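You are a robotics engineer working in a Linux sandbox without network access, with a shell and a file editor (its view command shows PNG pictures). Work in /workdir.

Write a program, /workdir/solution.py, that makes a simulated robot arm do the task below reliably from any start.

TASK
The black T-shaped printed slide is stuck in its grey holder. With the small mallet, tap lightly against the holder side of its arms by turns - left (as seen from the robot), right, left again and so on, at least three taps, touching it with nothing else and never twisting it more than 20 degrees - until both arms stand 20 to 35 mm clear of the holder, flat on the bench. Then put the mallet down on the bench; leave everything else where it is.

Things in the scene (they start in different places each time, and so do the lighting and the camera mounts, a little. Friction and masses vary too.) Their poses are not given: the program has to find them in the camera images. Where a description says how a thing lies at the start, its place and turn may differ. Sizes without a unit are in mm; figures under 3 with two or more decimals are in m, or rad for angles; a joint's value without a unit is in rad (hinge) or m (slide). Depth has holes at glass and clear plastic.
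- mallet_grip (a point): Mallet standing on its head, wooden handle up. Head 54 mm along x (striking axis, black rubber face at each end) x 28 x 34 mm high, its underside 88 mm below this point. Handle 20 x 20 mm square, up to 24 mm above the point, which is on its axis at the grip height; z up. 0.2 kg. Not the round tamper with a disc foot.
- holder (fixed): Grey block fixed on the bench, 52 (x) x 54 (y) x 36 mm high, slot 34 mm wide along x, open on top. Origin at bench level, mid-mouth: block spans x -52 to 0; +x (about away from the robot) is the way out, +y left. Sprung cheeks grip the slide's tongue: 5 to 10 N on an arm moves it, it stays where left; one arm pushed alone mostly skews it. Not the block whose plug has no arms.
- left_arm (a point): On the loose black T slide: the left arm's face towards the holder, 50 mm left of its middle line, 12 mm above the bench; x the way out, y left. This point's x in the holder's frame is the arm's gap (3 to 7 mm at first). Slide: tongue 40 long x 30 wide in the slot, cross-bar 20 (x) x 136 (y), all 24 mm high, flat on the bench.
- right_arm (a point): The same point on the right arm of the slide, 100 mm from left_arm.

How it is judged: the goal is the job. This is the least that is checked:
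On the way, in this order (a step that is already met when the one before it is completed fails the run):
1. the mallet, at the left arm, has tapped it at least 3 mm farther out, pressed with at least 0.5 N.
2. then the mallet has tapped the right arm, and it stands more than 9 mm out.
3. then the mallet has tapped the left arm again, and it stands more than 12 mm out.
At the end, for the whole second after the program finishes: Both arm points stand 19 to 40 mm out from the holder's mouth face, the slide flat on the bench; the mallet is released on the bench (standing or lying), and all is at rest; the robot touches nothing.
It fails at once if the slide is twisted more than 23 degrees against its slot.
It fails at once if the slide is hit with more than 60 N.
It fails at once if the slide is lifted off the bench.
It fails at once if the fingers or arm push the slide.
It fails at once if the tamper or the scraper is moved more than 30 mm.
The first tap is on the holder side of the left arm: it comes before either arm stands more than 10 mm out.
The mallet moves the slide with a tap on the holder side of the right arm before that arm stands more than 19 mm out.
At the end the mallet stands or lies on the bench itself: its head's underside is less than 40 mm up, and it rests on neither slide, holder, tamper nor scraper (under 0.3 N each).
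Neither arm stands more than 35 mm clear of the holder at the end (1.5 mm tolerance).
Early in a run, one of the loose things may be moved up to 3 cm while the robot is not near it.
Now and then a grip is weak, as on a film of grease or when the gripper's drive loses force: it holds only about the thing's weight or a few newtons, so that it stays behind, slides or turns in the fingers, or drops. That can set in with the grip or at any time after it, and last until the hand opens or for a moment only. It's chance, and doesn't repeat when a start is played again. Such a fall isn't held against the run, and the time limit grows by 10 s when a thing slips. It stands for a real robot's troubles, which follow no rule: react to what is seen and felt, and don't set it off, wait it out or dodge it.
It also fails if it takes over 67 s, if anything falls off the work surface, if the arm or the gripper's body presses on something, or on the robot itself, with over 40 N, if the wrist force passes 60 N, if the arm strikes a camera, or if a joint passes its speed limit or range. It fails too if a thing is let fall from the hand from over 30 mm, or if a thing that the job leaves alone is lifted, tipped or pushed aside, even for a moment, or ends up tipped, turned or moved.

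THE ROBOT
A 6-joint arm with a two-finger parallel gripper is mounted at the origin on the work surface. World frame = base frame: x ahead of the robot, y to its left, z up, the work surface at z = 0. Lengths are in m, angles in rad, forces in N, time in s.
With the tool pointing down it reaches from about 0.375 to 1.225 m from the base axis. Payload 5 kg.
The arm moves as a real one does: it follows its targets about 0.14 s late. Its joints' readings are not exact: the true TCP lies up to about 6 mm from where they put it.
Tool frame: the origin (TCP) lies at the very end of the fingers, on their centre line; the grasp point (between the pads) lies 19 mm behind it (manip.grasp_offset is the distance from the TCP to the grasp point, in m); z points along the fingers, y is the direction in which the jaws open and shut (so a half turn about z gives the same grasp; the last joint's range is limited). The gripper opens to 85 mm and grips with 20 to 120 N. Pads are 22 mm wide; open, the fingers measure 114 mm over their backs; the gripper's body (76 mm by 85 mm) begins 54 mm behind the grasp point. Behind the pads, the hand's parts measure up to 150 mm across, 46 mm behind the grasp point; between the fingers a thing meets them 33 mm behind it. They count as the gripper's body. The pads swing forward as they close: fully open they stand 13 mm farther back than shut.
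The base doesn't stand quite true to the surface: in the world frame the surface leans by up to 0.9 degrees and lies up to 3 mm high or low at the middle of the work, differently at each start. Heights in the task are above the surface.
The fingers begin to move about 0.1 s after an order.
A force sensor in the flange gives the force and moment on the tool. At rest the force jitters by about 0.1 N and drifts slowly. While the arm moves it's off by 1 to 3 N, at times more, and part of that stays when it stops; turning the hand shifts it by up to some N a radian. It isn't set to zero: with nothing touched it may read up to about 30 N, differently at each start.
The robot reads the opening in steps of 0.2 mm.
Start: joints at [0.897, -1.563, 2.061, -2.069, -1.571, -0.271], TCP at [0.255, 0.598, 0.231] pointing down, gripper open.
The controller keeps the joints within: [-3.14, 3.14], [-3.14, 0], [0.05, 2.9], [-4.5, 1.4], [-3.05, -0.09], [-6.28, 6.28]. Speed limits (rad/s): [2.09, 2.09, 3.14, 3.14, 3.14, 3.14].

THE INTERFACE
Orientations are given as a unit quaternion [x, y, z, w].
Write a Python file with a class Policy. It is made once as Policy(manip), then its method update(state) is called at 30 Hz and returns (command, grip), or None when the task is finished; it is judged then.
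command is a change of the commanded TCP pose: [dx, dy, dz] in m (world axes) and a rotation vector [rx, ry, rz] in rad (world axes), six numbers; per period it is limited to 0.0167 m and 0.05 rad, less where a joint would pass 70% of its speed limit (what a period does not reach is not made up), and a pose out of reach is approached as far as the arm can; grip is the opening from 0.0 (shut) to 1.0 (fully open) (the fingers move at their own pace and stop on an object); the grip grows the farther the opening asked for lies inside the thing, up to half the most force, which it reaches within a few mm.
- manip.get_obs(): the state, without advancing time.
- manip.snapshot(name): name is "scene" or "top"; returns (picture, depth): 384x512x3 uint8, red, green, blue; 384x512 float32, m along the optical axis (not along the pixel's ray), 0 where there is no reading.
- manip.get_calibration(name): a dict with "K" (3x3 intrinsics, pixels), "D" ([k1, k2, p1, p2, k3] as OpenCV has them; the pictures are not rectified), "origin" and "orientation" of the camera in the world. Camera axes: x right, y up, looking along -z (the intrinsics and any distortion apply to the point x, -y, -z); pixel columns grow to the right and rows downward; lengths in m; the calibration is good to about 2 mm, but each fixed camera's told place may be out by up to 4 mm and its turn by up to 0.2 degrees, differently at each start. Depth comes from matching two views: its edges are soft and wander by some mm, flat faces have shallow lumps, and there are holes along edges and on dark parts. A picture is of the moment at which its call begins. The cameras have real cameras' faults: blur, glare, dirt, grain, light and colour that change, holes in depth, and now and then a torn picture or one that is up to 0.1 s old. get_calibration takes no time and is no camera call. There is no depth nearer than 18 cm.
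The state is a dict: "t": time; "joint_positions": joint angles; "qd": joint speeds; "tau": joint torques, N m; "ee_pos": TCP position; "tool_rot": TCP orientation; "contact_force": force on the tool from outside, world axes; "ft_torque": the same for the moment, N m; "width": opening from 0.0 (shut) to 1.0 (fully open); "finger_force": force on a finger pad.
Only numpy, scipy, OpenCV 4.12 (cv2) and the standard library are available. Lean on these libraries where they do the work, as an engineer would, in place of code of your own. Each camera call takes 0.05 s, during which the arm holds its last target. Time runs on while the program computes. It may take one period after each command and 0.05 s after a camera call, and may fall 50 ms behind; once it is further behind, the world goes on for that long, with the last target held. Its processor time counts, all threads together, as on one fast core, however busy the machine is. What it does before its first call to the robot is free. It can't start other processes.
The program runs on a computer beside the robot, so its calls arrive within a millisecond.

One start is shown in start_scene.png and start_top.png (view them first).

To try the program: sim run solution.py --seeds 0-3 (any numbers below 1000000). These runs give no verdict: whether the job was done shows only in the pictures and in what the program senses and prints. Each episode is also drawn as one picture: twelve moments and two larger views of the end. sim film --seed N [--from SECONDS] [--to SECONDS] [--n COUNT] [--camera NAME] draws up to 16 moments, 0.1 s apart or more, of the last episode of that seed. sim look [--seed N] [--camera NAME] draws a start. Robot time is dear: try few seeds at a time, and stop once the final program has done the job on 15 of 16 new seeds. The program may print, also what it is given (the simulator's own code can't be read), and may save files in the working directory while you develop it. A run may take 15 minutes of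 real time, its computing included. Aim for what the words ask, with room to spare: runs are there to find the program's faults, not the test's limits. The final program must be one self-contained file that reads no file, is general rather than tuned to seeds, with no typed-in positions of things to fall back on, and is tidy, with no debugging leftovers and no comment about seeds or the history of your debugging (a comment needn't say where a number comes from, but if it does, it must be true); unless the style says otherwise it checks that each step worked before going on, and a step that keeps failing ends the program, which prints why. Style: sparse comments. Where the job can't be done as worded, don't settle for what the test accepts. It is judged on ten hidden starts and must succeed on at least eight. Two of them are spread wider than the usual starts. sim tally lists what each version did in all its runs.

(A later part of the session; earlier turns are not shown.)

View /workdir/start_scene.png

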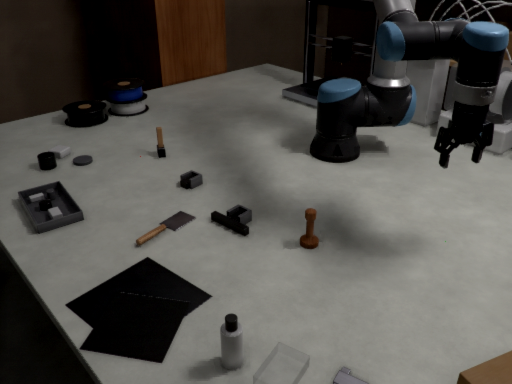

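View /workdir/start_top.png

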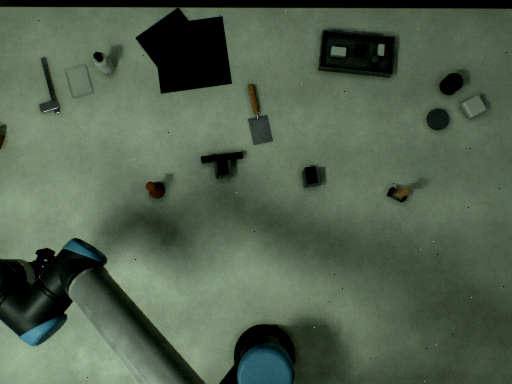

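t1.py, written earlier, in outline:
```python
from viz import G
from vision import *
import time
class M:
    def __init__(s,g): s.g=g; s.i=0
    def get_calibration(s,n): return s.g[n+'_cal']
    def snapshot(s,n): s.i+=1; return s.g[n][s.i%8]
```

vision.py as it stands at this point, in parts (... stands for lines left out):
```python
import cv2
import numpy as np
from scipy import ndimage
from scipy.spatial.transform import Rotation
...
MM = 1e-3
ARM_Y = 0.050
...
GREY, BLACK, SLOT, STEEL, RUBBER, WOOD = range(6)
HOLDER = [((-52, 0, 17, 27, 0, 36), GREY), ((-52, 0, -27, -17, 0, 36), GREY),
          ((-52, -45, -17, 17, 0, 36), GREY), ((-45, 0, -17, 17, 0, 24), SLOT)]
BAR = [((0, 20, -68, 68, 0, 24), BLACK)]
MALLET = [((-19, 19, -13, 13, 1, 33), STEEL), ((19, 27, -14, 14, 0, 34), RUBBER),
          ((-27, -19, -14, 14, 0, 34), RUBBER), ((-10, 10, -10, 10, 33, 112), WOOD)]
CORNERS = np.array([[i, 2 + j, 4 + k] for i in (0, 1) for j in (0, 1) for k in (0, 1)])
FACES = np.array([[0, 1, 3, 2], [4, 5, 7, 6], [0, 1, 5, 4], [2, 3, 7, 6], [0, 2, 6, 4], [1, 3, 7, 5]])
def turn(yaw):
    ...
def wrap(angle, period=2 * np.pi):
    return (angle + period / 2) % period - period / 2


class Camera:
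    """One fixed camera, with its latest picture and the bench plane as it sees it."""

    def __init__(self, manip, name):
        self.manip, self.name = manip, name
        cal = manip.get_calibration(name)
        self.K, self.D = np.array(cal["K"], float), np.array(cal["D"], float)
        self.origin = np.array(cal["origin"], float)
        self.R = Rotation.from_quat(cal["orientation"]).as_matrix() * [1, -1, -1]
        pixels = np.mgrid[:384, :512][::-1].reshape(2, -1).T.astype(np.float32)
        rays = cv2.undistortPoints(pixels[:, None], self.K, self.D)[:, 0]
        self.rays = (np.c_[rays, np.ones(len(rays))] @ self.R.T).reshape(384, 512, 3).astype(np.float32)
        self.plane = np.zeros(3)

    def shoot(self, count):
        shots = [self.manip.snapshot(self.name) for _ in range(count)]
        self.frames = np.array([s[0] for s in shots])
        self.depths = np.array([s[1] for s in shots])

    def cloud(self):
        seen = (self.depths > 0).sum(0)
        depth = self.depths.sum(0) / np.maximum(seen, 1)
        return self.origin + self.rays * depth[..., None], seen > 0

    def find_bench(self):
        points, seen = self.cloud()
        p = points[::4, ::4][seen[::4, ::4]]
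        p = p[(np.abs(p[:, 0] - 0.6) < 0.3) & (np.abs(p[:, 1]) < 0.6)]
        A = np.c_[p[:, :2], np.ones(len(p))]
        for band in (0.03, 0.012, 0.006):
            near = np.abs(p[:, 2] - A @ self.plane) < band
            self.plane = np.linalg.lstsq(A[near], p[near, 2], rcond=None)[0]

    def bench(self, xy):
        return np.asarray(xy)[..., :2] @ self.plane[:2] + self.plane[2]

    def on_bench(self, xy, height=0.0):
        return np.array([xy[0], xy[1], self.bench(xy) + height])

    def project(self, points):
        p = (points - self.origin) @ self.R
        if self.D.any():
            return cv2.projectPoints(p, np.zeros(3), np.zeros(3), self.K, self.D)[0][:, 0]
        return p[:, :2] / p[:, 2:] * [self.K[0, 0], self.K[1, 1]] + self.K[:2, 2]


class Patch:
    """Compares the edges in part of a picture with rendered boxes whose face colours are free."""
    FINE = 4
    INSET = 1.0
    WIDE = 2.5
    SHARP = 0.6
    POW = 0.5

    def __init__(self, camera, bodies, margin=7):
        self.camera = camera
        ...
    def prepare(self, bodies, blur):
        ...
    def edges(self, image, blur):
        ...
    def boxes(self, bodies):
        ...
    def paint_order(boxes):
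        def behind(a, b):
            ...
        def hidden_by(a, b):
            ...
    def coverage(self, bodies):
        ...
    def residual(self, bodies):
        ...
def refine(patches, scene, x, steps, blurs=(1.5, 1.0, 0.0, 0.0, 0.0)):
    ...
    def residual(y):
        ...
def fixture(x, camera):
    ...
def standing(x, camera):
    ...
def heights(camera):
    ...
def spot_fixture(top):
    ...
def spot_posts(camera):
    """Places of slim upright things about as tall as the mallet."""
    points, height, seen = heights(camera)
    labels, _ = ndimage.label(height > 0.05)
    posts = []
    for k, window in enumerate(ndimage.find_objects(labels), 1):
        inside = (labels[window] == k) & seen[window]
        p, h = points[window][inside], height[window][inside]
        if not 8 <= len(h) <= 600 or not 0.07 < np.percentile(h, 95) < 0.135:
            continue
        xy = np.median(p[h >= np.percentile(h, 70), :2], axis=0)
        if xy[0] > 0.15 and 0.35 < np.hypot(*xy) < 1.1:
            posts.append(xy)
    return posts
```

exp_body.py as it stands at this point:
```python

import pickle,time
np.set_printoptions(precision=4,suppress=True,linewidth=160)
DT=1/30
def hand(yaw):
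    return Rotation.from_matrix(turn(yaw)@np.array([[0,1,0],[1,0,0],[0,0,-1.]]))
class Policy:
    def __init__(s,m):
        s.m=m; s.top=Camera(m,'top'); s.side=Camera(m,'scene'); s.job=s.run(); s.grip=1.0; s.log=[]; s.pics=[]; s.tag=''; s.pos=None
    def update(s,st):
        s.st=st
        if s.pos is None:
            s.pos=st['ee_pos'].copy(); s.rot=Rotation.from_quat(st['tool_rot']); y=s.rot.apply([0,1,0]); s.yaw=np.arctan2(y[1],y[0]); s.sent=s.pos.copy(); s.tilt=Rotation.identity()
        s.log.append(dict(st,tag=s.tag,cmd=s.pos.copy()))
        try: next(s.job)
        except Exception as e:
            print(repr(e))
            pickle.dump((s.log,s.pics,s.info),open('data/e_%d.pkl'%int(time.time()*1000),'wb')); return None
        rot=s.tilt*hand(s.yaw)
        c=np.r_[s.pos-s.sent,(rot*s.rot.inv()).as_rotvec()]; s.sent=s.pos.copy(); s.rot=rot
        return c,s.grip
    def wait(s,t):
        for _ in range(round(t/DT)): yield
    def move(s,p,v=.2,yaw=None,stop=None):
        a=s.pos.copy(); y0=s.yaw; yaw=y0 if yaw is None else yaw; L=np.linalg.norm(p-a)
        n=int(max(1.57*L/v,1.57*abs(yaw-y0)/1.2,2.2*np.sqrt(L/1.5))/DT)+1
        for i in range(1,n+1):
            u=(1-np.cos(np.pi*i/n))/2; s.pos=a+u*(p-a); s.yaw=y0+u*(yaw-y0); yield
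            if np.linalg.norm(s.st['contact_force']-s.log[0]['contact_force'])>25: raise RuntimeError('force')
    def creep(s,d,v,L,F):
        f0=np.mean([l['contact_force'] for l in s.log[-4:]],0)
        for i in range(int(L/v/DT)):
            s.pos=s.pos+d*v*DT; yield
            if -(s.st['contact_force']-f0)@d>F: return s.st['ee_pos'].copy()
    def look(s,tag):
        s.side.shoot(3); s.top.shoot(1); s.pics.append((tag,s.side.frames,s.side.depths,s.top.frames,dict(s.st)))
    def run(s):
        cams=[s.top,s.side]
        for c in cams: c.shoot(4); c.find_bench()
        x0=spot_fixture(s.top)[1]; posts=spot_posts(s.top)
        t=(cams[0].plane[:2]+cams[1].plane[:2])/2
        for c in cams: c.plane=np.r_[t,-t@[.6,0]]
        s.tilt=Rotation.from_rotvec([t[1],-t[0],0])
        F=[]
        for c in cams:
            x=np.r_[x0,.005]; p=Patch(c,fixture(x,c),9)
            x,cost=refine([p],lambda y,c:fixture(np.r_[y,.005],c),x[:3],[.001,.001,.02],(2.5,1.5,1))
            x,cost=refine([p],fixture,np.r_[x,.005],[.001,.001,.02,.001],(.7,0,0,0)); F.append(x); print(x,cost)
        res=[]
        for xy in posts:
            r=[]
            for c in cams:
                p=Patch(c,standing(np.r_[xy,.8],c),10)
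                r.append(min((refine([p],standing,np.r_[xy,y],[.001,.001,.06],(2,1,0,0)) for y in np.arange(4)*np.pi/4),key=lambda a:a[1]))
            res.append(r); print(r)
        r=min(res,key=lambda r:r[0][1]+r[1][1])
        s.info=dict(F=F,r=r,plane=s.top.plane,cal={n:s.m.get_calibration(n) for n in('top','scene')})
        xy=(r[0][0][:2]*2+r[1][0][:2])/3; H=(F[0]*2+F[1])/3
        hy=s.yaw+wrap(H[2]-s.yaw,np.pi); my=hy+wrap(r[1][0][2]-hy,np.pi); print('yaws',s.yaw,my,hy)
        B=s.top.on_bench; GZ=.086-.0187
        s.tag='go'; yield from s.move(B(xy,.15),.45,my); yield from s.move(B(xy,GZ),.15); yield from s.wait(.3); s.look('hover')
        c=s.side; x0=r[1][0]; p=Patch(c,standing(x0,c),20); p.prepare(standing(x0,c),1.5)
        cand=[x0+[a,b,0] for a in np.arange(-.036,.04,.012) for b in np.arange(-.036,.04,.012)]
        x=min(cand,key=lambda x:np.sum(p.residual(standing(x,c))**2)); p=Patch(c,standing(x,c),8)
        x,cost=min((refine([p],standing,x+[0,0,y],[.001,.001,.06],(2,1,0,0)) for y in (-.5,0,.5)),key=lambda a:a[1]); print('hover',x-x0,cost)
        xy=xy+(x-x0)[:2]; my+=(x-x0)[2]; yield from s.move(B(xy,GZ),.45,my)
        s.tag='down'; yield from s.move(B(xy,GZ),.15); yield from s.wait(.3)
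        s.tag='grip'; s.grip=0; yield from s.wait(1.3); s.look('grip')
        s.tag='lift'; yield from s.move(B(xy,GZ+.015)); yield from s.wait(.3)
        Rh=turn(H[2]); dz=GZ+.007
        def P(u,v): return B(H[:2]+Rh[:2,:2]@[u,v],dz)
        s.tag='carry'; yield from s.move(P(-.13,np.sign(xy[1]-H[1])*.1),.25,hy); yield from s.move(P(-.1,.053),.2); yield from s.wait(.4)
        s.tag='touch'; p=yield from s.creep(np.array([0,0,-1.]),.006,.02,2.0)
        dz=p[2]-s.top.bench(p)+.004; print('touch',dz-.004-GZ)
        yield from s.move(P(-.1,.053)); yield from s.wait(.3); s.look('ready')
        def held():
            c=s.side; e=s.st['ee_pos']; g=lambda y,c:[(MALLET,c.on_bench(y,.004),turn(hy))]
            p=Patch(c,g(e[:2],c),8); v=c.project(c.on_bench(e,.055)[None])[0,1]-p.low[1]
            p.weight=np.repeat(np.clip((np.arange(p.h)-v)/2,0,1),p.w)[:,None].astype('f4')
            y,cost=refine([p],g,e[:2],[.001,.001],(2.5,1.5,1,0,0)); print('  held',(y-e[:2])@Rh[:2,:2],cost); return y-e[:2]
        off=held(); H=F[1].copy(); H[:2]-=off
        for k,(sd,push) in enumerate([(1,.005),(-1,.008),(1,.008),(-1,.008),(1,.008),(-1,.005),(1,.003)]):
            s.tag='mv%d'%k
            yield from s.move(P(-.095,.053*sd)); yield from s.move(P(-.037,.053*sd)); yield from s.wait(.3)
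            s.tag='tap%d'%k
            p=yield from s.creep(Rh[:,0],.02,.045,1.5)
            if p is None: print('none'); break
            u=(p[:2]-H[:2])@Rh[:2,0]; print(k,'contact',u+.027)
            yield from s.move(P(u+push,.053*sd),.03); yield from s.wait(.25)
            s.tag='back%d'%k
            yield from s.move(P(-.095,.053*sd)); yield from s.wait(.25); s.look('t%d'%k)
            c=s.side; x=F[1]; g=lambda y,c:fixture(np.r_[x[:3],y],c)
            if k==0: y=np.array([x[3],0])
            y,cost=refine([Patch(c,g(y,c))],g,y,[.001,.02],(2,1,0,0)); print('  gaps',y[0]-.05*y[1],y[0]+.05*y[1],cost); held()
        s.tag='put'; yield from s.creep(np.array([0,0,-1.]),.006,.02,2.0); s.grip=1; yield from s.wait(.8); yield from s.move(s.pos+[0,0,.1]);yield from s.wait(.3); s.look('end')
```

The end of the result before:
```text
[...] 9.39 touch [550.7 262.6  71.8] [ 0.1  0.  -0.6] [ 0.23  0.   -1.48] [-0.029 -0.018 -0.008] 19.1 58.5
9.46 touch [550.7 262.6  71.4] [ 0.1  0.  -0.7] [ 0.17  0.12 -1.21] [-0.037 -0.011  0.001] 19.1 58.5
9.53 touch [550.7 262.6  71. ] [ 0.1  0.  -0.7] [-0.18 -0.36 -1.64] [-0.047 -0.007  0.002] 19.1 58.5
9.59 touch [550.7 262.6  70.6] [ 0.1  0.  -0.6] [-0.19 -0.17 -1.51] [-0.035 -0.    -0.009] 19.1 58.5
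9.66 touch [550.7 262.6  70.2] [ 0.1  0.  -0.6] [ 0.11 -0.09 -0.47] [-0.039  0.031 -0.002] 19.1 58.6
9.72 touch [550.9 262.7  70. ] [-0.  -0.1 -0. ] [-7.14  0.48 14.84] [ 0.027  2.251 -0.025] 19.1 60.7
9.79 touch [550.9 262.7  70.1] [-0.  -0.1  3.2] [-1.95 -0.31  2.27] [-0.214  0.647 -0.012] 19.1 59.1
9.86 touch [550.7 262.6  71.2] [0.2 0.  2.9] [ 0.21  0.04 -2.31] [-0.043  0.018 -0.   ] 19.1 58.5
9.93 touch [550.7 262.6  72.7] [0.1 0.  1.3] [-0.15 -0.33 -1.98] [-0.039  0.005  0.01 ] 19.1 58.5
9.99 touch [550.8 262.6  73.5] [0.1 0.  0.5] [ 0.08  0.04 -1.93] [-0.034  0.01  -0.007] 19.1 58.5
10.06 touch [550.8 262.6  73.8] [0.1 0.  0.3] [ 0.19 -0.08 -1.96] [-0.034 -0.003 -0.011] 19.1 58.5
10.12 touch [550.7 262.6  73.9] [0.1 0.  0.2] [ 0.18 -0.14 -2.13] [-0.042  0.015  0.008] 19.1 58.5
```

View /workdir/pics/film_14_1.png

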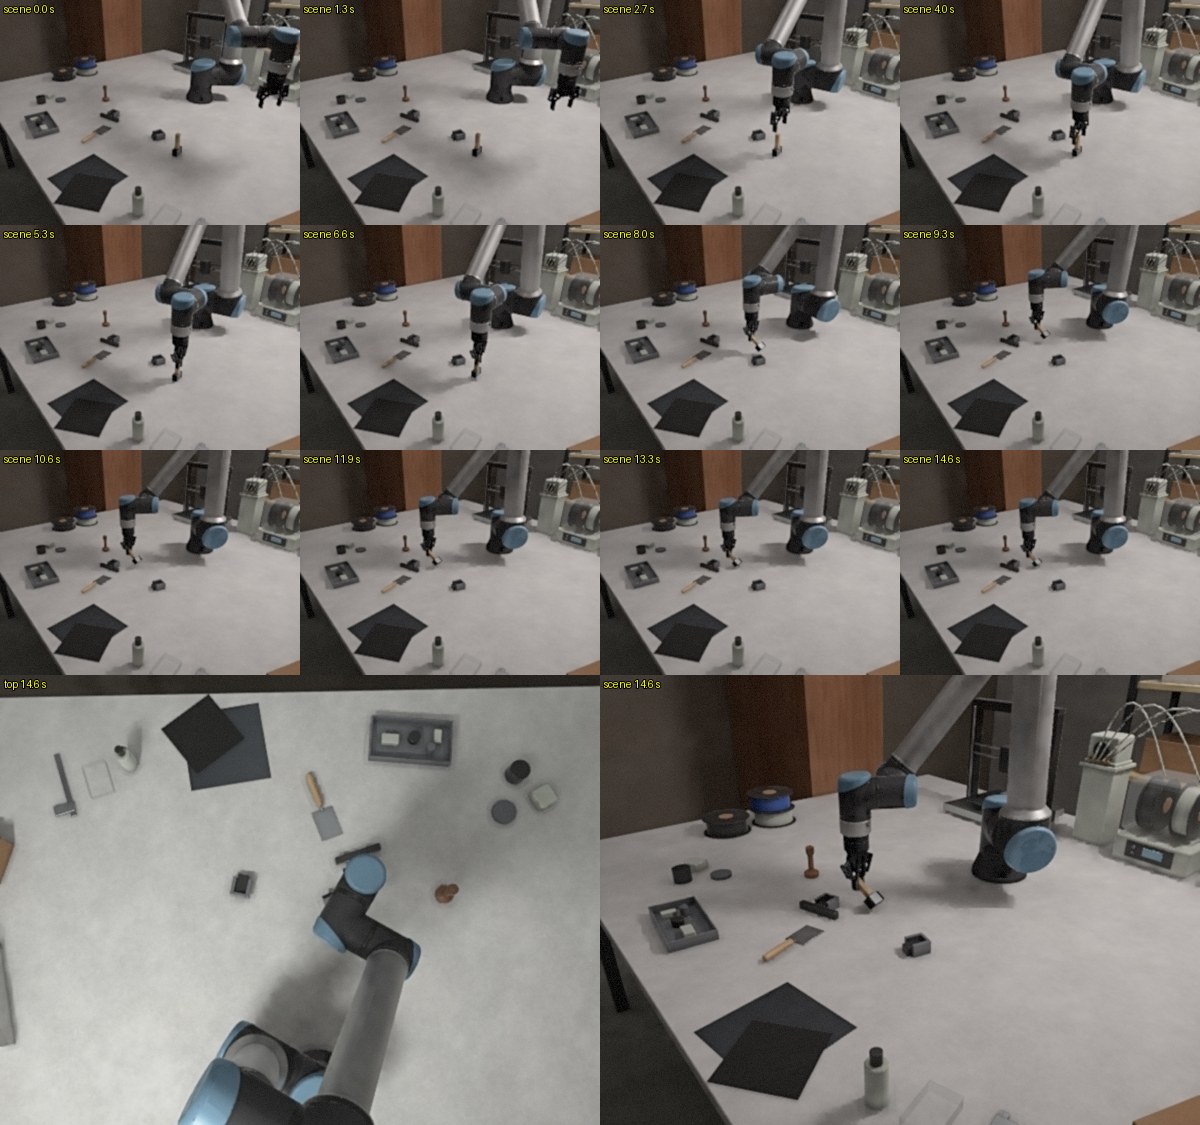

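```bash
cd /workdir; cat > solution.py <<'E'
"""Taps the T slide out of its holder with the mallet, left and right by turns.

Depth finds the things roughly; box models fitted to the colour pictures place them exactly.
The held mallet is seen by the same camera as the holder, which cancels camera and arm errors.
"""
from collections import deque

import cv2
import numpy as np
from scipy import ndimage
from scipy.spatial.transform import Rotation

cv2.setNumThreads(1)

MM = 1e-3
DT = 1 / 30
UP = np.array([0.0, 0.0, 1.0])
LEFT, RIGHT = 1, -1
WORK_MIDDLE = np.array([0.6, 0.0])
MIN_REACH = 0.39

ARM_Y = 50 * MM
HEAD_HALF = 27 * MM
GRIP_HEIGHT = 86 * MM
HOVER = 0.16
CARRY_LIFT = 12 * MM
TAP_LIFT = 5 * MM

# Places of the mallet's axis in the holder's frame.
LANE = 53 * MM
BEHIND = -97 * MM
STAGING = -112 * MM

FIRST_PUSH = 5 * MM
LONGEST_PUSH = 12 * MM
OPENING_GAPS = {1: 16 * MM, 2: 23 * MM}
LEAD_GAP = 30.5 * MM
GOOD_GAPS = (23 * MM, 32 * MM)
MAX_TAPS = 10
MAX_GRIPS = 5

WRIST_LEVER = 0.30
GIVE = 0.25 * MM  # head's retreat in the fingers per newton
POOR_FIT = 0.7

# Models are lists of boxes: (x0, x1, y0, y1, z0, z1) in mm, and a material.
GREY, BLACK, SLOT, STEEL, RUBBER, WOOD = range(6)
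HOLDER = [((-52, 0, 17, 27, 0, 36), GREY), ((-52, 0, -27, -17, 0, 36), GREY),
          ((-52, -45, -17, 17, 0, 36), GREY), ((-45, 0, -17, 17, 0, 24), SLOT)]
BAR = [((0, 20, -68, 68, 0, 24), BLACK)]
MALLET = [((-19, 19, -13, 13, 1, 33), STEEL), ((19, 27, -14, 14, 0, 34), RUBBER),
          ((-27, -19, -14, 14, 0, 34), RUBBER), ((-10, 10, -10, 10, 33, 112), WOOD)]
OPEN_HAND = [((-17, 17, 36, 62, -70, -6), BLACK), ((-17, 17, -62, -36, -70, -6), BLACK),
             ((-45, 45, -80, 80, -200, -45), BLACK)]
SHUT_HAND = [((-17, 17, -26, 26, -50, 6), BLACK), ((-45, 45, -70, 70, -200, -40), BLACK)]
CORNERS = np.array([[i, 2 + j, 4 + k] for i in (0, 1) for j in (0, 1) for k in (0, 1)])
FACES = np.array([[0, 1, 3, 2], [4, 5, 7, 6], [0, 1, 5, 4], [2, 3, 7, 6], [0, 2, 6, 4], [1, 3, 7, 5]])

CELL = 4 * MM
GRID = np.stack(np.mgrid[0.1:1.05:CELL, -0.75:0.75:CELL], -1)


class Failure(Exception):
    """The job cannot go on."""


class Regrip(Exception):
    """The mallet is not, or no longer, properly held."""


def turn(yaw):
    c, s = np.cos(yaw), np.sin(yaw)
    return np.array([[c, -s, 0], [s, c, 0], [0, 0, 1]])


def wrap(angle, period=2 * np.pi):
    return (angle + period / 2) % period - period / 2


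def azimuth(vector):
    return np.arctan2(vector[1], vector[0])


class Camera:
    """A fixed camera and its latest pictures."""

    def __init__(self, manip, name):
        self.manip, self.name = manip, name
        cal = manip.get_calibration(name)
        self.K, self.D = np.array(cal["K"], float), np.array(cal["D"], float)
        self.origin = np.array(cal["origin"], float)
        self.R = Rotation.from_quat(cal["orientation"]).as_matrix() * [1, -1, -1]
        pixels = np.mgrid[:384, :512][::-1].reshape(2, -1).T.astype(np.float32)
        rays = cv2.undistortPoints(pixels[:, None], self.K, self.D)[:, 0]
        self.rays = (np.c_[rays, np.ones(len(rays))] @ self.R.T).reshape(384, 512, 3)

    def shoot(self, count=3):
        shots = [self.manip.snapshot(self.name) for _ in range(count)]
        self.frames = np.array([s[0] for s in shots])
        self.depths = np.array([s[1] for s in shots])

    def project(self, points):
        p = (points - self.origin) @ self.R
        if self.D.any():
            return cv2.projectPoints(p, np.zeros(3), np.zeros(3), self.K, self.D)[0][:, 0]
        return p[:, :2] / p[:, 2:] * [self.K[0, 0], self.K[1, 1]] + self.K[:2, 2]


class Terrain:
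    """Heights above the bench, from a camera's latest depth pictures."""

    def __init__(self, camera):
        self.camera = camera
        count = (camera.depths > 0).sum(0)
        self.seen = count > 0
        self.points = camera.origin + camera.rays * (camera.depths.sum(0) / np.maximum(count, 1))[..., None]
        p = self.points[::4, ::4][self.seen[::4, ::4]]
        p = p[np.all(np.abs(p[:, :2] - WORK_MIDDLE) < [0.3, 0.6], axis=1)]
        A, self.plane = np.c_[p[:, :2], np.ones(len(p))], np.zeros(3)
        for band in (0.03, 0.012, 0.006):
            near = np.abs(p[:, 2] - A @ self.plane) < band
            self.plane = np.linalg.lstsq(A[near], p[near, 2], rcond=None)[0]
        height = np.where(self.seen, self.points[..., 2] - self.level(self.points[..., :2]), 0)
        filled = cv2.blur(height, (5, 5)) / np.maximum(cv2.blur(self.seen * 1.0, (5, 5)), 0.01)
        self.height = np.where(self.seen, height, filled).astype(np.float32)
        self.height[ndimage.maximum_filter(self.height, 11) > 0.17] = 0  # the robot

    def level(self, xy):
        return xy @ self.plane[:2] + self.plane[2]

    def relief(self):
        """Heights resampled on GRID."""
        points = np.dstack([GRID, self.level(GRID) + 0.025]).reshape(-1, 3)
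        uv = self.camera.project(points).reshape(GRID.shape).astype(np.float32)
        return cv2.remap(self.height, uv, None, cv2.INTER_LINEAR)

    def posts(self):
        """Places of slim upright things about as tall as the mallet."""
        labels, _ = ndimage.label(self.height > 0.05)
        found = []
        for k, window in enumerate(ndimage.find_objects(labels), 1):
            inside = (labels[window] == k) & self.seen[window]
            p, h = self.points[window][inside], self.height[window][inside]
            if 6 <= len(h) <= 600 and 0.065 < np.percentile(h, 95) < 0.14:
                xy = np.median(p[h >= np.percentile(h, 70), :2], axis=0)
                if xy[0] > 0.15 and 0.35 < np.hypot(*xy) < 1.0:
                    found.append(xy)
        return found


def match_outline(relief, blocks, yaws):
    """Best score and (x, y, yaw) of blocks (x0, x1, half width, height; mm) in a relief."""
    half = 24
    offsets = np.mgrid[-half:half + 1, -half:half + 1].transpose(1, 2, 0) * CELL / MM
    relief = np.clip(relief, -0.01, 0.06)
    best = (-1.0, None)
    for yaw in yaws:
        u, v = (offsets @ turn(yaw)[:2, :2]).transpose(2, 0, 1)
        shape = sum(h * MM * ((u >= x0) & (u < x1) & (np.abs(v) < w)) for x0, x1, w, h in blocks)
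        shape = cv2.GaussianBlur(shape.astype(np.float32), (0, 0), 1.2)
        misfit, _, (j, i), _ = cv2.minMaxLoc(cv2.matchTemplate(relief, shape, cv2.TM_SQDIFF))
        score = 1 - misfit / np.sum(shape ** 2)
        if score > best[0]:
            best = (score, np.r_[GRID[i + half, j + half], yaw])
    return best


class Patch:
    """Compares the edges in part of a picture with rendered boxes whose face colours are free.

    scene(x) gives a list of bodies, each (model, position, rotation matrix).
    """
    FINE = 4
    INSET = np.array([1.0, -1.0] * 3)  # mm, for rounded edges and the renderer's outline

    def __init__(self, camera, scene, x, margin=8, ignore=()):
        self.camera, self.scene = camera, scene
        outline = np.vstack([camera.project(box[0]) for box in self.boxes(scene(x))])
        self.low = np.clip(outline.min(0) - margin, 0, [500, 372]).astype(int)
        high = np.clip(outline.max(0) + margin, self.low + 8, [512, 384]).astype(int)
        self.w, self.h = high - self.low
        crop = np.median(camera.frames[:, self.low[1]:high[1], self.low[0]:high[0]], axis=0)
        self.picture = np.sqrt(crop / max(np.percentile(crop, 80), 1) + 0.02).astype(np.float32)
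        v, u = np.mgrid[:self.h * self.FINE, :self.w * self.FINE] // self.FINE
        self.pixel = (v * self.w + u).ravel()
        hidden = np.zeros((self.h, self.w), np.uint8)
        for corners, *_ in self.boxes(ignore):
            hull = cv2.convexHull(np.rint(camera.project(corners) - self.low).astype(np.int32))
            cv2.fillConvexPoly(hidden, hull, 1)
        self.weight = 1 - cv2.dilate(hidden, np.ones((3, 3), np.uint8)).astype(np.float32)[..., None]

    def boxes(self, bodies):
        out = []
        for model, position, R in bodies:
            eye = (self.camera.origin - position) @ R
            for box, material in model:
                box = (box + self.INSET) * MM
                facing = [f for f in range(6) if (eye[f // 2] > box[f]) == f % 2]
                out.append((box[CORNERS] @ R.T + position, facing, material, box, position, R))
        return out

    @staticmethod
    def paint_order(boxes):
        def beyond(a, b):
            _, facing, _, box, position, R = b
            local = (a[0] - position) @ R
            for f in range(6):
                if np.all((local[:, f // 2] - box[f]) * (2 * (f % 2) - 1) > -1.5 * MM):
                    return f not in facing
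            return None

        def behind(a, b):
            answer = beyond(a, b)
            return beyond(b, a) is False if answer is None else answer

        under = np.array([[a is not b and behind(a, b) for b in boxes] for a in boxes])
        left, order = list(range(len(boxes))), []
        while left:
            order.append(left.pop(int(np.argmin(under[np.ix_(left, left)].sum(0)))))
        return order

    def prepare(self, x, blur):
        self.order = self.paint_order(self.boxes(self.scene(x)))
        self.blur = blur
        self.support = cv2.GaussianBlur(self.weight, (0, 0), 2.5 + blur)[..., None] + 1e-4
        self.target = self.edges(self.picture, blur)
        self.target /= np.linalg.norm(self.target) + 1e-9

    def edges(self, image, blur):
        if blur:
            image = cv2.GaussianBlur(image, (0, 0), blur)
        mean = cv2.GaussianBlur(image * self.weight, (0, 0), 2.5 + self.blur) / self.support
        return ((image - mean) * self.weight).reshape(self.w * self.h, -1)

    def coverage(self, x):
        """Share of each pixel taken by each material's three visible faces."""
        boxes = self.boxes(self.scene(x))
        labels = np.zeros((self.h * self.FINE, self.w * self.FINE), np.uint8)
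        materials = sorted({box[2] for box in boxes})
        for i in self.order:
            corners, facing, material = boxes[i][:3]
            uv = ((self.camera.project(corners) - self.low + 0.5) * self.FINE - 0.5) * 16
            uv = np.rint(uv).astype(np.int32)
            for f in facing:
                cv2.fillConvexPoly(labels, uv[FACES[f]], 1 + 3 * materials.index(material) + f // 2, shift=4)
        n = 1 + 3 * len(materials)
        cover = np.bincount(self.pixel * n + labels.ravel(), minlength=self.w * self.h * n)
        return cover.reshape(self.h, self.w, n)[..., 1:].astype(np.float32) / self.FINE ** 2

    def residual(self, x):
        A = self.edges(self.coverage(x), np.hypot(0.6, self.blur))
        colours = np.linalg.solve(A.T @ A + 0.02 * np.eye(A.shape[1]), A.T @ self.target)
        return (self.target - A @ colours.astype(np.float32)).ravel()

    def best_of(self, guesses):
        self.prepare(guesses[0], 1.5)
        return min(guesses, key=lambda x: np.sum(self.residual(x) ** 2))

    def refine(self, x, steps, blurs=(1.5, 0.8, 0, 0)):
        """Gauss-Newton on the parameters with a step; returns x and the share of edges unexplained."""
        x = np.array(x, float)
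        probes = np.diag(steps)[np.nonzero(steps)]
        for blur in blurs:
            self.prepare(x, blur)
            r = self.residual(x)
            J = np.array([self.residual(x + d) - self.residual(x - d) for d in probes]) / 2
            H = J @ J.T
            move = -np.linalg.solve(H + (2e-3 * H.diagonal().mean() + 1e-12) * np.eye(len(H)), J @ r)
            start, misfit = x, float(r @ r)
            for gain in (1, 2, 4):
                trial = start + np.clip(move * gain, -8, 8) @ probes
                r = self.residual(trial)
                if r @ r >= misfit:
                    break
                x, misfit = trial, float(r @ r)
        return x, misfit

    def mallet_contrast(self, x):
        """How much brighter the handle is than the head's ends."""
        cover = self.coverage(x).reshape(-1, 3, 3).sum(2)
        _, rubber, wood = self.picture[..., 0].ravel() @ cover / (cover.sum(0) + 1e-6)
        return wood - rubber


def around(x, span, step):
    """Copies of x with its first two entries spread over a grid."""
    offsets = np.arange(-round(span / step), round(span / step) + 1) * step
    return [x + np.r_[a, b, np.zeros(len(x) - 2)] for a in offsets for b in offsets]


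def plan_route(start, goal, low_things, tall_things):
    """Via point that keeps mallet and hand clear of obstacle maps, and the least room left."""
    room = np.minimum(ndimage.distance_transform_edt(~low_things) * CELL,
                      ndimage.distance_transform_edt(~tall_things) * CELL - 0.06)
    room = np.minimum(room, np.linalg.norm(GRID, axis=2) - MIN_REACH + 0.06)
    vias = np.vstack([(start + goal) / 2, GRID[::5, ::5].reshape(-1, 2)])
    share = np.linspace(0, 1, 40)[:, None, None]
    cost, least = 0, np.inf
    for end in (start, goal):
        cells = np.rint((end + share * (vias - end) - GRID[0, 0]) / CELL).astype(int)
        along = room[np.clip(cells[..., 0], 0, room.shape[0] - 1), np.clip(cells[..., 1], 0, room.shape[1] - 1)]
        crowding = (np.maximum(0.075 - along, 0) / 0.01) ** 2
        cost = cost + np.linalg.norm(vias - end, axis=1) * (1 + crowding.mean(0))
        least = np.minimum(least, along.min(0))
    best = np.argmin(cost)
    return vias[best], least[best]


class Policy:
    def __init__(self, manip):
        self.top, self.side = Camera(manip, "top"), Camera(manip, "scene")
        self.grip_z = GRIP_HEIGHT - manip.grasp_offset
        self.opening = 1.0
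        self.hold = None
        self.wrenches = deque(maxlen=12)
        self.taps = 0
        self.job = self.run()

    def update(self, state):
        self.state = state
        self.tcp = np.array(state["ee_pos"])
        self.tool = Rotation.from_quat(state["tool_rot"])
        if not self.wrenches:
            self.pos, self.rot = self.sent_pos, self.sent_rot = self.tcp, self.tool
        self.wrenches.append(np.r_[state["contact_force"], state["ft_torque"]])
        try:
            next(self.job)
        except StopIteration:
            return None
        except Failure as reason:
            print(f"Stopped: {reason}")
            return None
        step, twist = self.pos - self.sent_pos, (self.rot * self.sent_rot.inv()).as_rotvec()
        step = step * min(1, 0.0165 / (np.linalg.norm(step) + 1e-12))
        twist = twist * min(1, 0.049 / (np.linalg.norm(twist) + 1e-12))
        self.sent_pos, self.sent_rot = self.sent_pos + step, Rotation.from_rotvec(twist) * self.sent_rot
        return np.r_[step, twist], self.opening

    def note(self, text):
        print(f"{self.state['t']:5.1f} s  {text}")

    # ---- the job

    def run(self):
        self.survey()
        for _ in range(MAX_GRIPS):
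            try:
                if self.lying is not None:
                    yield from self.stand_mallet_up()
                yield from self.pick_up()
                yield from self.carry_to_holder()
                yield from self.tap_out()
                yield from self.put_down()
                break
            except Regrip as reason:
                self.note(f"gripping anew: {reason}")
                yield from self.let_go()
                yield from self.find_mallet_again()
                if self.slide_is_out() and self.mallet_is_clear():
                    break
        else:
            raise Failure("the mallet could not be kept in the hand")
        if not self.slide_is_out():
            raise Failure(f"the arms stand at {self.gaps_text()} after {self.taps} taps")
        self.note(f"done: arms at {self.gaps_text()}")

    def pick_up(self):
        rot = self.hand(self.mallet[2])
        yield from self.travel(self.on_bench(self.mallet[:2] + self.shift, HOVER), rot)
        # The mallet may have been moved, so it is looked at above it and again between the fingers.
        for height in (HOVER, self.grip_z):
            yield from self.move([self.on_bench(self.mallet[:2] + self.shift, height)], 0.12)
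            yield from self.wait(0.25)
            if not self.see_standing(self.mallet):
                raise Regrip("the mallet is not where it was")
            yield from self.move([self.on_bench(self.mallet[:2] + self.shift, height)], 0.1, self.hand(self.mallet[2]))
        yield from self.wait(0.15)
        yield from self.close_hand()
        self.floor = self.grip_z
        self.head_offset = -self.shift
        resting = self.see_head(0.025)
        yield from self.move([self.pos + CARRY_LIFT * UP], 0.06)
        yield from self.wait(0.25)
        self.head_offset = resting
        if np.linalg.norm(self.see_head(0.025) - resting) > 7 * MM:
            raise Regrip("the mallet did not come up with the hand")

    def carry_to_holder(self):
        u, v = self.in_holder_frame(self.pos[:2] + self.head_offset)
        if u > STAGING + 0.01 and abs(v) < 0.1:
            yield from self.move([self.place(STAGING, v, CARRY_LIFT)], 0.08)
        goal = self.place(STAGING, LANE, CARRY_LIFT)[:2]
        lift = CARRY_LIFT
        via, room = plan_route(self.pos[:2], goal, self.obstacles > 0.014, self.obstacles > 0.055)
        if room < 0.04:
            lift = 0.06
            via, room = plan_route(self.pos[:2], goal, self.obstacles > 0.055, self.obstacles > 0.055)
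            yield from self.move([self.on_bench(self.pos, self.floor + lift)], 0.1)
        path = [self.on_bench(xy, self.floor + lift) for xy in (via, goal)]
        yield from self.move(path, 0.18, self.hand(self.holder[2]))
        yield from self.move([self.on_bench(goal, self.floor + 6 * MM)], 0.08)
        if not (yield from self.touch_down(self.floor - 6 * MM)):
            raise Regrip("the mallet did not meet the bench")
        self.floor = self.height_of(self.tcp)
        if self.floor > self.grip_z + 5 * MM:
            raise Regrip("the mallet has slid down")
        yield from self.move([self.on_bench(self.pos, self.floor + TAP_LIFT)], 0.05)
        yield from self.wait(0.2)
        offset = self.see_head(0.025)
        if np.linalg.norm(offset - self.head_offset) > 16 * MM:
            raise Regrip("the mallet has turned in the fingers")
        self.head_offset = offset

    def tap_out(self):
        idle = 0
        while not self.slide_is_out() and self.taps < MAX_TAPS and idle < 3:
            side = LEFT if self.taps % 2 == 0 else RIGHT
            before = self.gap(side)
            goal = self.next_gap(side)
            if goal > 34 * MM:
                return
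            crossing = [self.place(BEHIND, LANE), self.place(BEHIND, -LANE)] if side == RIGHT else []
            entry = [self.place(BEHIND, side * LANE), self.place(self.axis_at(before) - 9 * MM, side * LANE)]
            yield from self.move(crossing + entry, 0.14)
            yield from self.wait(0.25)
            force = yield from self.tap(side, goal)
            yield from self.move([self.place(BEHIND, side * LANE), self.place(BEHIND, LANE)], 0.14, guard_after=0.4)
            yield from self.wait(0.25)
            offset = self.see_head(0.012)
            self.see_slide()
            self.note(f"{'left' if side == LEFT else 'right'} tap, {force:.1f} N: arms at {self.gaps_text()}")
            if np.linalg.norm(offset - self.head_offset) > 6 * MM:
                raise Regrip("the mallet has shifted in the fingers")
            idle = idle + 1 if self.gap(side) < before + MM else 0

    def next_gap(self, side):
        """Where the next tap should leave an arm. A loose slide pivots, drawing the other arm back."""
        own, other = self.gap(side), self.gap(-side)
        if self.taps in OPENING_GAPS:
            goal = OPENING_GAPS[self.taps]
        elif other > 26 * MM and own + 2 * other > 75 * MM:
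            goal = own + (other - own) / 1.5
        else:
            goal = LEAD_GAP
        return np.clip(goal, own + 2 * MM, own + LONGEST_PUSH)

    def tap(self, side, goal):
        """One short stroke; the first goes by feel and shows where the face really meets the arm."""
        across = turn(self.holder[2])[:, 1]
        rest = self.steady_wrench()
        first = self.taps == 0
        speed = 0.022 if first else 0.045
        u = self.in_holder_frame(self.pos[:2] + self.head_offset)[0]
        end = self.axis_at(self.gap(side)) + 12 * MM if first else self.axis_at(goal)
        contact, peak, dwell = None, 0.0, 0
        while dwell < 6:
            force = (self.wrenches[-1] - rest)[3:] @ across / WRIST_LEVER
            peak = max(peak, force)
            if force > 18:
                yield from self.move([self.place(u - 10 * MM, side * LANE)], 0.05, guard_after=1)
                raise Failure("the slide does not give way")
            if contact is None and force > 0.7:
                contact = self.in_holder_frame(self.tcp[:2] + self.head_offset)[0] - force * GIVE
                self.taps += 1
                if first:
                    self.reach_error = np.clip(contact - self.axis_at(self.gap(side)), -4 * MM, 4 * MM)
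                    end = contact + FIRST_PUSH
            stop = end + max(force, 0) * GIVE
            dwell += u >= stop
            u = max(u, min(u + speed * DT, stop))
            self.pos = self.place(u, side * LANE)
            yield
            self.check_hold()
        return peak

    def put_down(self):
        yield from self.move([self.place(STAGING, LANE)], 0.1)
        yield from self.let_go()
        yield from self.find_mallet_again()
        if not self.mallet_is_clear():
            raise Regrip("the mallet has come down against the holder")

    def let_go(self):
        """Sets down whatever is held, opens, and lifts the hand clear."""
        holding, self.hold = self.hold is not None, None
        yield from self.wait(0.2)
        if holding and self.state["width"] > 0.1:
            if self.height_of(self.pos) > self.floor + 0.02:
                yield from self.move([self.on_bench(self.pos, self.floor + 0.015)], 0.04)
            yield from self.touch_down(self.floor - 4 * MM)
            self.mallet = np.r_[self.tcp[:2] + self.head_offset, azimuth(self.tool.apply([0, 1, 0]))]
        self.opening = 0.7
        yield from self.wait(0.5)
        yield from self.move([self.on_bench(self.pos, HOVER)], 0.15)
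        self.opening = 1.0
        yield from self.wait(0.25)

    def stand_mallet_up(self):
        """Takes the lying mallet by its handle with the hand aslant and sets it on its head."""
        x, y, yaw, axis_height = self.lying
        along, jaws = turn(yaw)[:, 0], turn(yaw)[:, 1]
        slant = Rotation.from_rotvec(np.radians(30) * jaws)
        rot = slant * self.hand(yaw + np.pi / 2)
        reach = 0.082
        grasp = self.on_bench([x, y] + reach * along[:2], max(axis_height - 6 * MM, 11 * MM))
        self.opening = 0.6
        yield from self.travel(self.on_bench(grasp, HOVER), rot)
        yield from self.move([grasp + 0.02 * UP], 0.15)
        yield from self.move([grasp], 0.04)
        yield from self.wait(0.2)
        self.floor = self.height_of(grasp)
        self.head_offset = -self.shift
        yield from self.close_hand()
        yield from self.move([self.pos + 0.06 * UP], 0.1)
        spot = self.free_spot(grasp[:2])
        upright = Rotation.from_rotvec(-np.pi / 2 * jaws) * rot
        # The leaning hand is turned to point across the arm's plane, where the wrist has room.
        swing = wrap(azimuth(spot) + np.pi / 2 - azimuth(upright.apply(UP)), np.pi)
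        upright = Rotation.from_rotvec(swing * UP) * upright
        yield from self.move([self.on_bench(self.pos, reach + 0.055), self.on_bench(spot, reach + 0.055)], 0.15, upright)
        self.floor = reach
        yield from self.move([self.on_bench(spot, reach + 0.012)], 0.1)
        yield from self.touch_down(reach - 0.012)
        self.hold, self.opening = None, 1.0
        yield from self.wait(0.6)
        self.mallet = np.r_[spot - self.shift, azimuth(upright.apply([0, 1, 0]))]
        self.lying = None
        yield from self.move([self.pos - 0.04 * upright.apply(UP), self.on_bench(spot, HOVER) - 0.04 * upright.apply(UP)], 0.15)

    # ---- geometry

    def on_bench(self, xy, height=0.0):
        return np.array([xy[0], xy[1], (np.asarray(xy)[:2] - WORK_MIDDLE) @ self.slope + height])

    def height_of(self, point):
        return point[2] - self.on_bench(point)[2]

    def hand(self, yaw):
        """Hand square to the bench with its jaws along yaw, the nearer way round."""
        now = azimuth(self.rot.apply([0, 1, 0]))
        down = turn(now + wrap(yaw - now, np.pi)) @ [[0, 1, 0], [1, 0, 0], [0, 0, -1]]
        return Rotation.from_rotvec([self.slope[1], -self.slope[0], 0]) * Rotation.from_matrix(down)

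    def in_holder_frame(self, xy):
        return (xy - self.holder[:2]) @ turn(self.holder[2])[:2, :2]

    def place(self, u, v, lift=TAP_LIFT):
        """TCP position that puts the mallet's axis at (u, v) in the holder's frame."""
        xy = self.holder[:2] + turn(self.holder[2])[:2, :2] @ [u, v] - self.head_offset
        return self.on_bench(xy, self.floor + lift)

    def axis_at(self, gap):
        return gap - HEAD_HALF + self.reach_error

    def gap(self, side):
        middle, sideways, twist = self.slide
        return middle - side * ARM_Y * np.sin(twist)

    def gaps_text(self):
        return f"{self.gap(LEFT) / MM:.1f} and {self.gap(RIGHT) / MM:.1f} mm"

    def slide_is_out(self):
        return self.taps >= 3 and all(GOOD_GAPS[0] <= self.gap(s) <= GOOD_GAPS[1] for s in (LEFT, RIGHT))

    def mallet_is_clear(self):
        if self.lying is None:
            axis = [self.mallet[:2]]
        else:
            axis = [self.lying[:2] - self.shift + d * turn(self.lying[2])[:2, 0] for d in (0.0, 0.05, 0.1)]
        return all(u < -0.085 or abs(v) > 0.1 for u, v in map(self.in_holder_frame, axis))

    def free_spot(self, xy):
        """The nearest place with room around it for the mallet and the leaning hand."""
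        room = ndimage.distance_transform_edt(self.obstacles < 0.014) * CELL
        usable = (room > 0.09) & (np.linalg.norm(GRID, axis=2) > MIN_REACH + 0.07)
        places = GRID[usable]
        return places[np.argmin(np.linalg.norm(places - xy, axis=1))]

    # ---- seeing

    def fixture(self, x):
        """Holder at (x, y, yaw), and slide at (gap, sideways, twist) in its frame."""
        origin, R = self.on_bench(x), turn(x[2])
        neck = [((-max(x[3] / MM, 2.5), 1, -15, 15, 0, 24), BLACK)]
        return [(HOLDER, origin, R), (BAR + neck, origin + R @ [x[3], x[4], 0], turn(x[2] + x[5]))]

    def standing(self, x, lift=0.0):
        return [(MALLET, self.on_bench(x, lift), turn(x[2]))]

    def fallen(self, x):
        """Mallet with its handle along yaw and its axis x[3] above the bench."""
        roll = [[0, 0, 1], [1, 0, 0], [0, 1, 0]] if x[3] < 0.02 else [[0, 0, 1], [0, -1, 0], [1, 0, 0]]
        return [(MALLET, self.on_bench(x, x[3]), turn(x[2]) @ roll)]

    def hand_body(self):
        model = OPEN_HAND if self.hold is None else SHUT_HAND
        return [(model, self.tcp - np.r_[self.shift, 0], self.tool.as_matrix())]

    def survey(self):
        for _ in range(3):
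            self.top.shoot(5)
            self.side.shoot(4)
            terrain = Terrain(self.top)
            self.slope = (terrain.plane[:2] + Terrain(self.side).plane[:2]) / 2
            relief = terrain.relief()
            if self.find_fixture(relief) and self.find_standing(terrain.posts()):
                break
        else:
            raise Failure("the holder with its slide, or the mallet, was not found")
        self.lying, self.reach_error = None, 0.0
        self.obstacles = cv2.GaussianBlur(relief, (0, 0), 1.0)
        self.obstacles[np.linalg.norm(GRID - self.mallet[:2] - self.shift, axis=2) < 0.06] = 0

    def find_fixture(self, relief):
        score, pose = match_outline(relief, [(-52, 5, 27, 30), (5, 25, 68, 22)], np.radians(np.arange(-72, 73, 8)))
        if score < 0.4:
            return False
        fits = []
        for camera in (self.top, self.side):
            x = np.r_[pose, 5 * MM, 0, 0]
            patch = Patch(camera, self.fixture, x, 12)
            x = patch.best_of(around(x, 0.016, 0.008))
            x, _ = patch.refine(x, [MM, MM, 0.02, 0, 0, 0], (2, 1.5, 1))
            fits.append(Patch(camera, self.fixture, x).refine(x, [MM, MM, 0.02, MM, 0, 0], (0.7, 0, 0)))
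        (above, misfit_above), (x, misfit) = fits
        if misfit > POOR_FIT:
            return False
        if misfit_above < POOR_FIT and abs(above[2] - x[2]) < 0.05:
            x[2:4] = (x[2:4] + above[2:4]) / 2
        x[3] = np.clip(x[3], 3.5 * MM, 6.5 * MM)
        x, _ = Patch(self.side, self.fixture, x).refine(x, [MM, MM, 0, 0, 0, 0], (0, 0))
        self.holder, self.slide = x[:3], x[3:]
        return True

    def find_standing(self, posts):
        """Picks the mallet out of the posts, and sets the shift from side camera to robot."""
        best = None
        for xy in posts:
            patches = [Patch(c, self.standing, np.r_[xy, 0.8], 12) for c in (self.top, self.side)]
            starts = [p.best_of(around(np.r_[xy, 0.8], 0.016, 0.008)) for p in patches]
            trials = [[p.refine(np.r_[s[:2], yaw], [MM, MM, 0.06], (1.5, 0.7, 0)) for p, s in zip(patches, starts)]
                      for yaw in np.arange(5) * np.pi / 5]
            fits = [p.refine(x, [MM, MM, 0.06], (0, 0)) for p, (x, _) in
                    zip(patches, min(trials, key=lambda t: t[0][1] + t[1][1]))]
            contrast = sum(p.mallet_contrast(x) for p, (x, _) in zip(patches, fits))
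            score = contrast - fits[0][1] - fits[1][1]
            if contrast > 0.2 and fits[1][1] < POOR_FIT and (best is None or score > best[0]):
                best = (score, fits)
        if best is None:
            return False
        (above, misfit_above), (self.mallet, _) = best[1]
        # The side camera is trusted across its line of sight, hardly along it.
        sight = self.mallet[:2] - self.side.origin[:2]
        sight /= np.linalg.norm(sight)
        difference = above[:2] - self.mallet[:2]
        lengthwise = sight * (sight @ difference)
        self.shift = 0.85 * lengthwise + (0.55 if misfit_above < POOR_FIT else 0.3) * (difference - lengthwise)
        return True

    def see_standing(self, guess):
        """Updates the standing mallet's pose from the side camera, past the open hand."""
        self.side.shoot()
        ignore = self.hand_body() + self.fixture(np.r_[self.holder, self.slide])
        x = Patch(self.side, self.standing, guess, 20, ignore).best_of(around(guess, 0.036, 0.009))
        patch = Patch(self.side, self.standing, x, 8, ignore)
        x, misfit = min((patch.refine(x + [0, 0, yaw], [MM, MM, 0.06]) for yaw in (-0.6, 0, 0.6)), key=lambda f: f[1])
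        if misfit > 0.55:
            return False
        self.mallet = x
        return True

    def see_head(self, span):
        """Offset from the TCP to where the side camera sees the held mallet's head."""
        lift = self.height_of(self.tcp) - self.floor
        guess = np.r_[self.tcp[:2] + self.head_offset, azimuth(self.tool.apply([0, 1, 0]))]
        ignore = self.hand_body() + self.fixture(np.r_[self.holder, self.slide])
        for _ in range(2):
            self.side.shoot()
            patch = Patch(self.side, lambda x: self.standing(x, lift), guess, 12, ignore)
            x, misfit = patch.refine(patch.best_of(around(guess, span, 0.008)), [MM, MM, 0])
            if misfit < POOR_FIT:
                self.mallet = x
                return x[:2] - self.tcp[:2]
        raise Regrip("the mallet is not seen in the hand")

    def see_slide(self):
        """Updates the slide's pose from the side camera's latest pictures."""
        ignore = self.hand_body() + self.standing(self.mallet)
        middle = np.r_[self.holder, 20 * MM, 0, 0]
        patch = Patch(self.side, self.fixture, middle, 12, ignore)
        x = patch.best_of([np.r_[self.holder, gap, 0, twist]
                           for gap in np.arange(5, 38, 4) * MM for twist in (-0.16, -0.08, 0, 0.08, 0.16)])
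        x, misfit = patch.refine(x, [0, 0, 0, MM, MM, 0.02], (1, 0.5, 0, 0))
        if misfit > 0.85:
            raise Failure("the slide is no longer recognised")
        self.slide = x[3:]

    def find_mallet_again(self):
        """Looks under the hand first; failing that, swings the arm aside and uses both cameras."""
        self.lying = None
        if not self.see_standing(self.mallet):
            bearing = azimuth(self.pos)
            aside = 0.55 * turn(bearing + (-0.7 if bearing > -0.5 else 0.8))[:2, 0]
            yield from self.travel(self.on_bench(aside, 0.22), self.hand(azimuth(self.rot.apply([0, 1, 0]))))
            yield from self.wait(0.3)
            self.top.shoot(5)
            self.side.shoot()
            terrain = Terrain(self.top)
            if not (self.find_standing(terrain.posts()) or self.find_lying(terrain.relief())):
                raise Failure("the mallet is lost")
        self.see_slide()

    def find_lying(self, relief):
        u, v = self.in_holder_frame(GRID - self.shift).transpose(2, 0, 1)
        known = ndimage.binary_dilation(self.obstacles > 0.01, iterations=2)
        known |= (u > 0) & (u < self.slide[0] + 0.03) & (np.abs(v) < 0.075)
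        score, pose = match_outline(np.where(known, 0, relief).astype(np.float32),
                                    [(0, 34, 24, 26), (34, 112, 10, 20)], np.radians(np.arange(0, 360, 15)))
        if score < 0.1:
            return False
        ignore = [(model, p + np.r_[self.shift, 0], R) for model, p, R in self.fixture(np.r_[self.holder, self.slide])]
        patch = Patch(self.top, self.fallen, np.r_[pose, 0.014], 14, ignore)
        flipped = np.r_[pose[:2] + 0.1 * turn(pose[2])[:2, 0], pose[2] + np.pi]
        fits = [patch.refine(patch.best_of(around(np.r_[start, height], 0.016, 0.008)), [MM, MM, 0.02, 0], (2, 1, 0, 0))
                for start in (pose, flipped) for height in (0.014, HEAD_HALF)]
        x, misfit = max(fits, key=lambda f: patch.mallet_contrast(f[0]) - 2 * f[1])
        if misfit > 0.8:
            return False
        self.lying = x
        self.mallet = np.r_[x[:2] - self.shift, x[2]]
        return True

    # ---- moving and feeling

    def steady_wrench(self):
        return np.mean(list(self.wrenches)[-4:], axis=0)

    def check_hold(self):
        if self.hold is None:
            return
        width, force = self.hold
        if abs(self.state["width"] - width) > 0.02 or self.state["finger_force"] < 0.5 * force:
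            self.pos, self.rot = self.tcp, self.tool
            raise Regrip("the grip has given way")

    def wait(self, seconds):
        for _ in range(round(seconds / DT)):
            yield
            self.check_hold()

    def move(self, points, speed, rot=None, guard_after=0.0):
        """Follows a polyline with its corners and ends smoothed; stops at any knock."""
        points = np.array([self.pos, *points])
        along = np.r_[0, np.cumsum(np.linalg.norm(np.diff(points, axis=0), axis=1) + 1e-9)]
        first, twist = self.rot, np.zeros(3) if rot is None else (rot * self.rot.inv()).as_rotvec()
        if along[-1] < 0.3 * MM and np.linalg.norm(twist) < 0.01:
            return
        ticks = int(max(along[-1] / speed, np.linalg.norm(twist) / 1.0) / DT) + 1
        pad = int(np.clip(2 + 22 * along[-1] / (ticks * DT), 3, 8))
        share = np.clip(np.arange(1 - pad, ticks + pad + 1) / ticks, 0, 1)
        track = np.c_[np.array([np.interp(share * along[-1], along, p) for p in points.T]).T, share]
        window = np.hanning(2 * pad + 3)
        for tick, row in enumerate(ndimage.convolve1d(track, window / window.sum(), axis=0, mode="nearest")):
            self.pos, self.rot = row[:3], Rotation.from_rotvec(row[3] * twist) * first
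            yield
            self.check_hold()
            jolt = self.wrenches[-1] - np.mean(list(self.wrenches)[:6], axis=0)
            if tick * DT >= guard_after and (np.linalg.norm(jolt[:3]) > 10 or np.linalg.norm(jolt[3:]) > 0.9):
                back = self.tcp - self.pos
                self.pos, self.rot = self.tcp + 3 * MM * back / (np.linalg.norm(back) + 1e-9), self.tool
                raise Regrip("a knock was felt")

    def travel(self, goal, rot):
        """Swings round the base at height, then takes up any motion the controller has dropped."""
        share = np.linspace(0, 1, 12)[1:]
        radius, bearing, height = (a + share * (b - a) for a, b in
                                   zip(*[(np.hypot(*p[:2]), azimuth(p), p[2]) for p in (self.pos, goal)]))
        yield from self.move(np.c_[radius * np.cos(bearing), radius * np.sin(bearing), height], 0.4, rot)
        yield from self.wait(0.3)
        if np.linalg.norm(self.tcp - self.pos) > 2 * MM or (self.tool * self.rot.inv()).magnitude() > 0.02:
            self.pos, self.rot = self.sent_pos, self.sent_rot = self.tcp, self.tool
            yield from self.move([goal], 0.15, rot)

    def touch_down(self, lowest):
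        """Creeps down until the bench is felt; tells whether it was."""
        yield from self.wait(0.2)
        rest = self.steady_wrench()
        while self.height_of(self.pos) > lowest:
            self.pos = self.pos - 0.007 * DT * UP
            yield
            self.check_hold()
            if self.wrenches[-1][2] - rest[2] > 3:
                self.pos = np.r_[self.pos[:2], self.tcp[2] + 0.2 * MM]
                return True
        return False

    def close_hand(self):
        self.opening = 0.0
        for _ in range(30):
            yield
            if self.state["finger_force"] > 40 or self.state["width"] < 0.1:
                break
        yield from self.wait(0.2)
        width, force = self.state["width"], self.state["finger_force"]
        if not 0.017 < width * 0.085 < 0.0225 or force < 30:
            raise Regrip(f"the fingers closed to {width * 85:.0f} mm with {force:.0f} N")
        self.hold = (width, force)
E
cat > devtail.py <<'E'

import pickle as _pk, time as _tm, traceback as _tb
np.set_printoptions(precision=4,suppress=True,linewidth=160)
_Base=Policy
_ref=Patch.refine
_LAST=[]
def _r(self,*a,**k):
    o=_ref(self,*a,**k); _LAST.append(o[1]); return o
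Patch.refine=_r
class Policy(_Base):
    def __init__(s,m):
        super().__init__(m); s.m=m; s.log=[]; s.pics=[]; s.info=dict(cal={n:m.get_calibration(n) for n in('top','scene')}); s.fits=[]
    def tag(s):
        g=s.job; n=[]
        while g is not None and hasattr(g,'gi_code'): n.append(g.gi_code.co_name); g=g.gi_yieldfrom
        return '/'.join(n[1:])
    def update(s,st):
        try: r=super().update(st)
        except Exception: _tb.print_exc(); r=None
        s.log.append(dict(st,tag=s.tag(),cmd=s.pos.copy()))
        if r is None:
            print('fits',' '.join(s.fits))
            s.info.update({k:getattr(s,k,None) for k in('holder','slide','slope','shift','obstacles')})
            name='data/e_%d.pkl'%int(_tm.time()*1000); print(name)
            _pk.dump((s.log,s.pics,s.info),open(name,'wb'))
        return r
    def keep(s,tag): s.pics.append((tag,s.side.frames,None,s.top.frames if tag in('survey','lying') else None,dict(s.state)))
    def survey(s):
        try: super().survey()
        finally: s.keep('survey'); s.info['depths']=(s.top.depths,s.side.depths)
        print('holder',s.holder,s.slide[0].round(4),'mallet',s.mallet,'shift',s.shift)
    def see_standing(s,g):
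        _LAST.clear(); r=super().see_standing(g); s.keep('stand'); s.fits.append('S%.2f(%.1f)'%(min(_LAST),1e3*np.linalg.norm((s.mallet-g)[:2]))); return r
    def see_head(s,span):
        o=s.head_offset
        try: r=super().see_head(span)
        finally: s.keep('head')
        s.fits.append('H%.2f(%.1f)'%(_LAST[-1],1e3*np.linalg.norm(r-o))); return r
    def see_slide(s):
        super().see_slide(); s.fits.append('L%.2f'%_LAST[-1])
    def find_lying(s,r):
        s.keep('lying'); s.info['lying']=(s.top.depths,r); o=super().find_lying(r); print('lying',o,s.lying,np.round(_LAST[-4:],2)); return o
    def tap(s,side,goal):
        r=yield from super().tap(side,goal)
        s.fits.append('[tap->%.1f e%.1f f%.1f]'%(1e3*(s.in_holder_frame(s.tcp[:2]+s.head_offset)[0]+HEAD_HALF-s.reach_error),1e3*s.reach_error,1e3*(s.floor-s.grip_z))); return r
E
cat > t3.py <<'E'
from t1 import G,M
import solution as S,numpy as np,time
for g in G:
    m=M(g); m.grasp_offset=.0187
    p=S.Policy(m); t=time.process_time(); p.survey(); t=time.process_time()-t
    goal=p.holder[:2]+S.turn(p.holder[2])[:2,:2]@[S.STAGING,S.LANE]
    t2=time.process_time();r=S.plan_route(p.mallet[:2],goal,p.obstacles>.014,p.obstacles>.055)
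    print(p.holder,p.slide[0].round(4),p.mallet,p.shift,round(t,2),r,round(time.process_time()-t2,2))
E
OMP_NUM_THREADS=1 python3 t3.py
```

```text
[ 0.5686 -0.0532  0.0552] 0.0035 [ 0.5286 -0.3901  0.4597] [-0.0014 -0.003 ] 0.53 (array([ 0.42, -0.05]), np.float64(0.06835202996254025)) 0.01
[ 0.6305  0.1915 -0.284 ] 0.0055 [0.4196 0.4664 1.7902] [-0.0074 -0.0124] 1.57 (array([0.4787, 0.3701]), np.float64(0.07353910524340095)) 0.01
[ 0.568   0.092  -0.3355] 0.0065 [ 0.3924 -0.4604  1.5561] [0.0063 0.012 ] 0.5 (array([0.44, 0.07]), np.float64(0.07155417527999328)) 0.01
[ 0.6369 -0.1237  0.3161] 0.0035 [0.5828 0.3693 0.3052] [-0.0079 -0.0017] 1.52 (array([0.42, 0.27]), np.float64(0.0644980619863884)) 0.01
[ 0.601  -0.2071 -0.1513] 0.0065 [ 0.4939 -0.4312  1.7391] [-0.0017  0.0116] 0.51 (array([ 0.46, -0.17]), np.float64(0.06)) 0.01
[ 0.5866  0.0832 -0.2938] 0.0049 [0.432  0.358  1.3857] [0.0029 0.0022] 0.51 (array([0.4634, 0.2622]), np.float64(0.06788225099390856)) 0.01
[ 0.5544  0.154  -0.0881] 0.0039 [0.4054 0.3621 2.0383] [0.0035 0.0016] 1.01 (array([0.4264, 0.2894]), np.float64(0.0744043009509531)) 0.01
[ 0.6168 -0.2221 -0.1886] 0.0056 [ 0.462  -0.3735  1.9819] [0.003  0.0064] 0.5 (array([ 0.5 , -0.17]), np.float64(0.06997142273814361)) 0.01
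```

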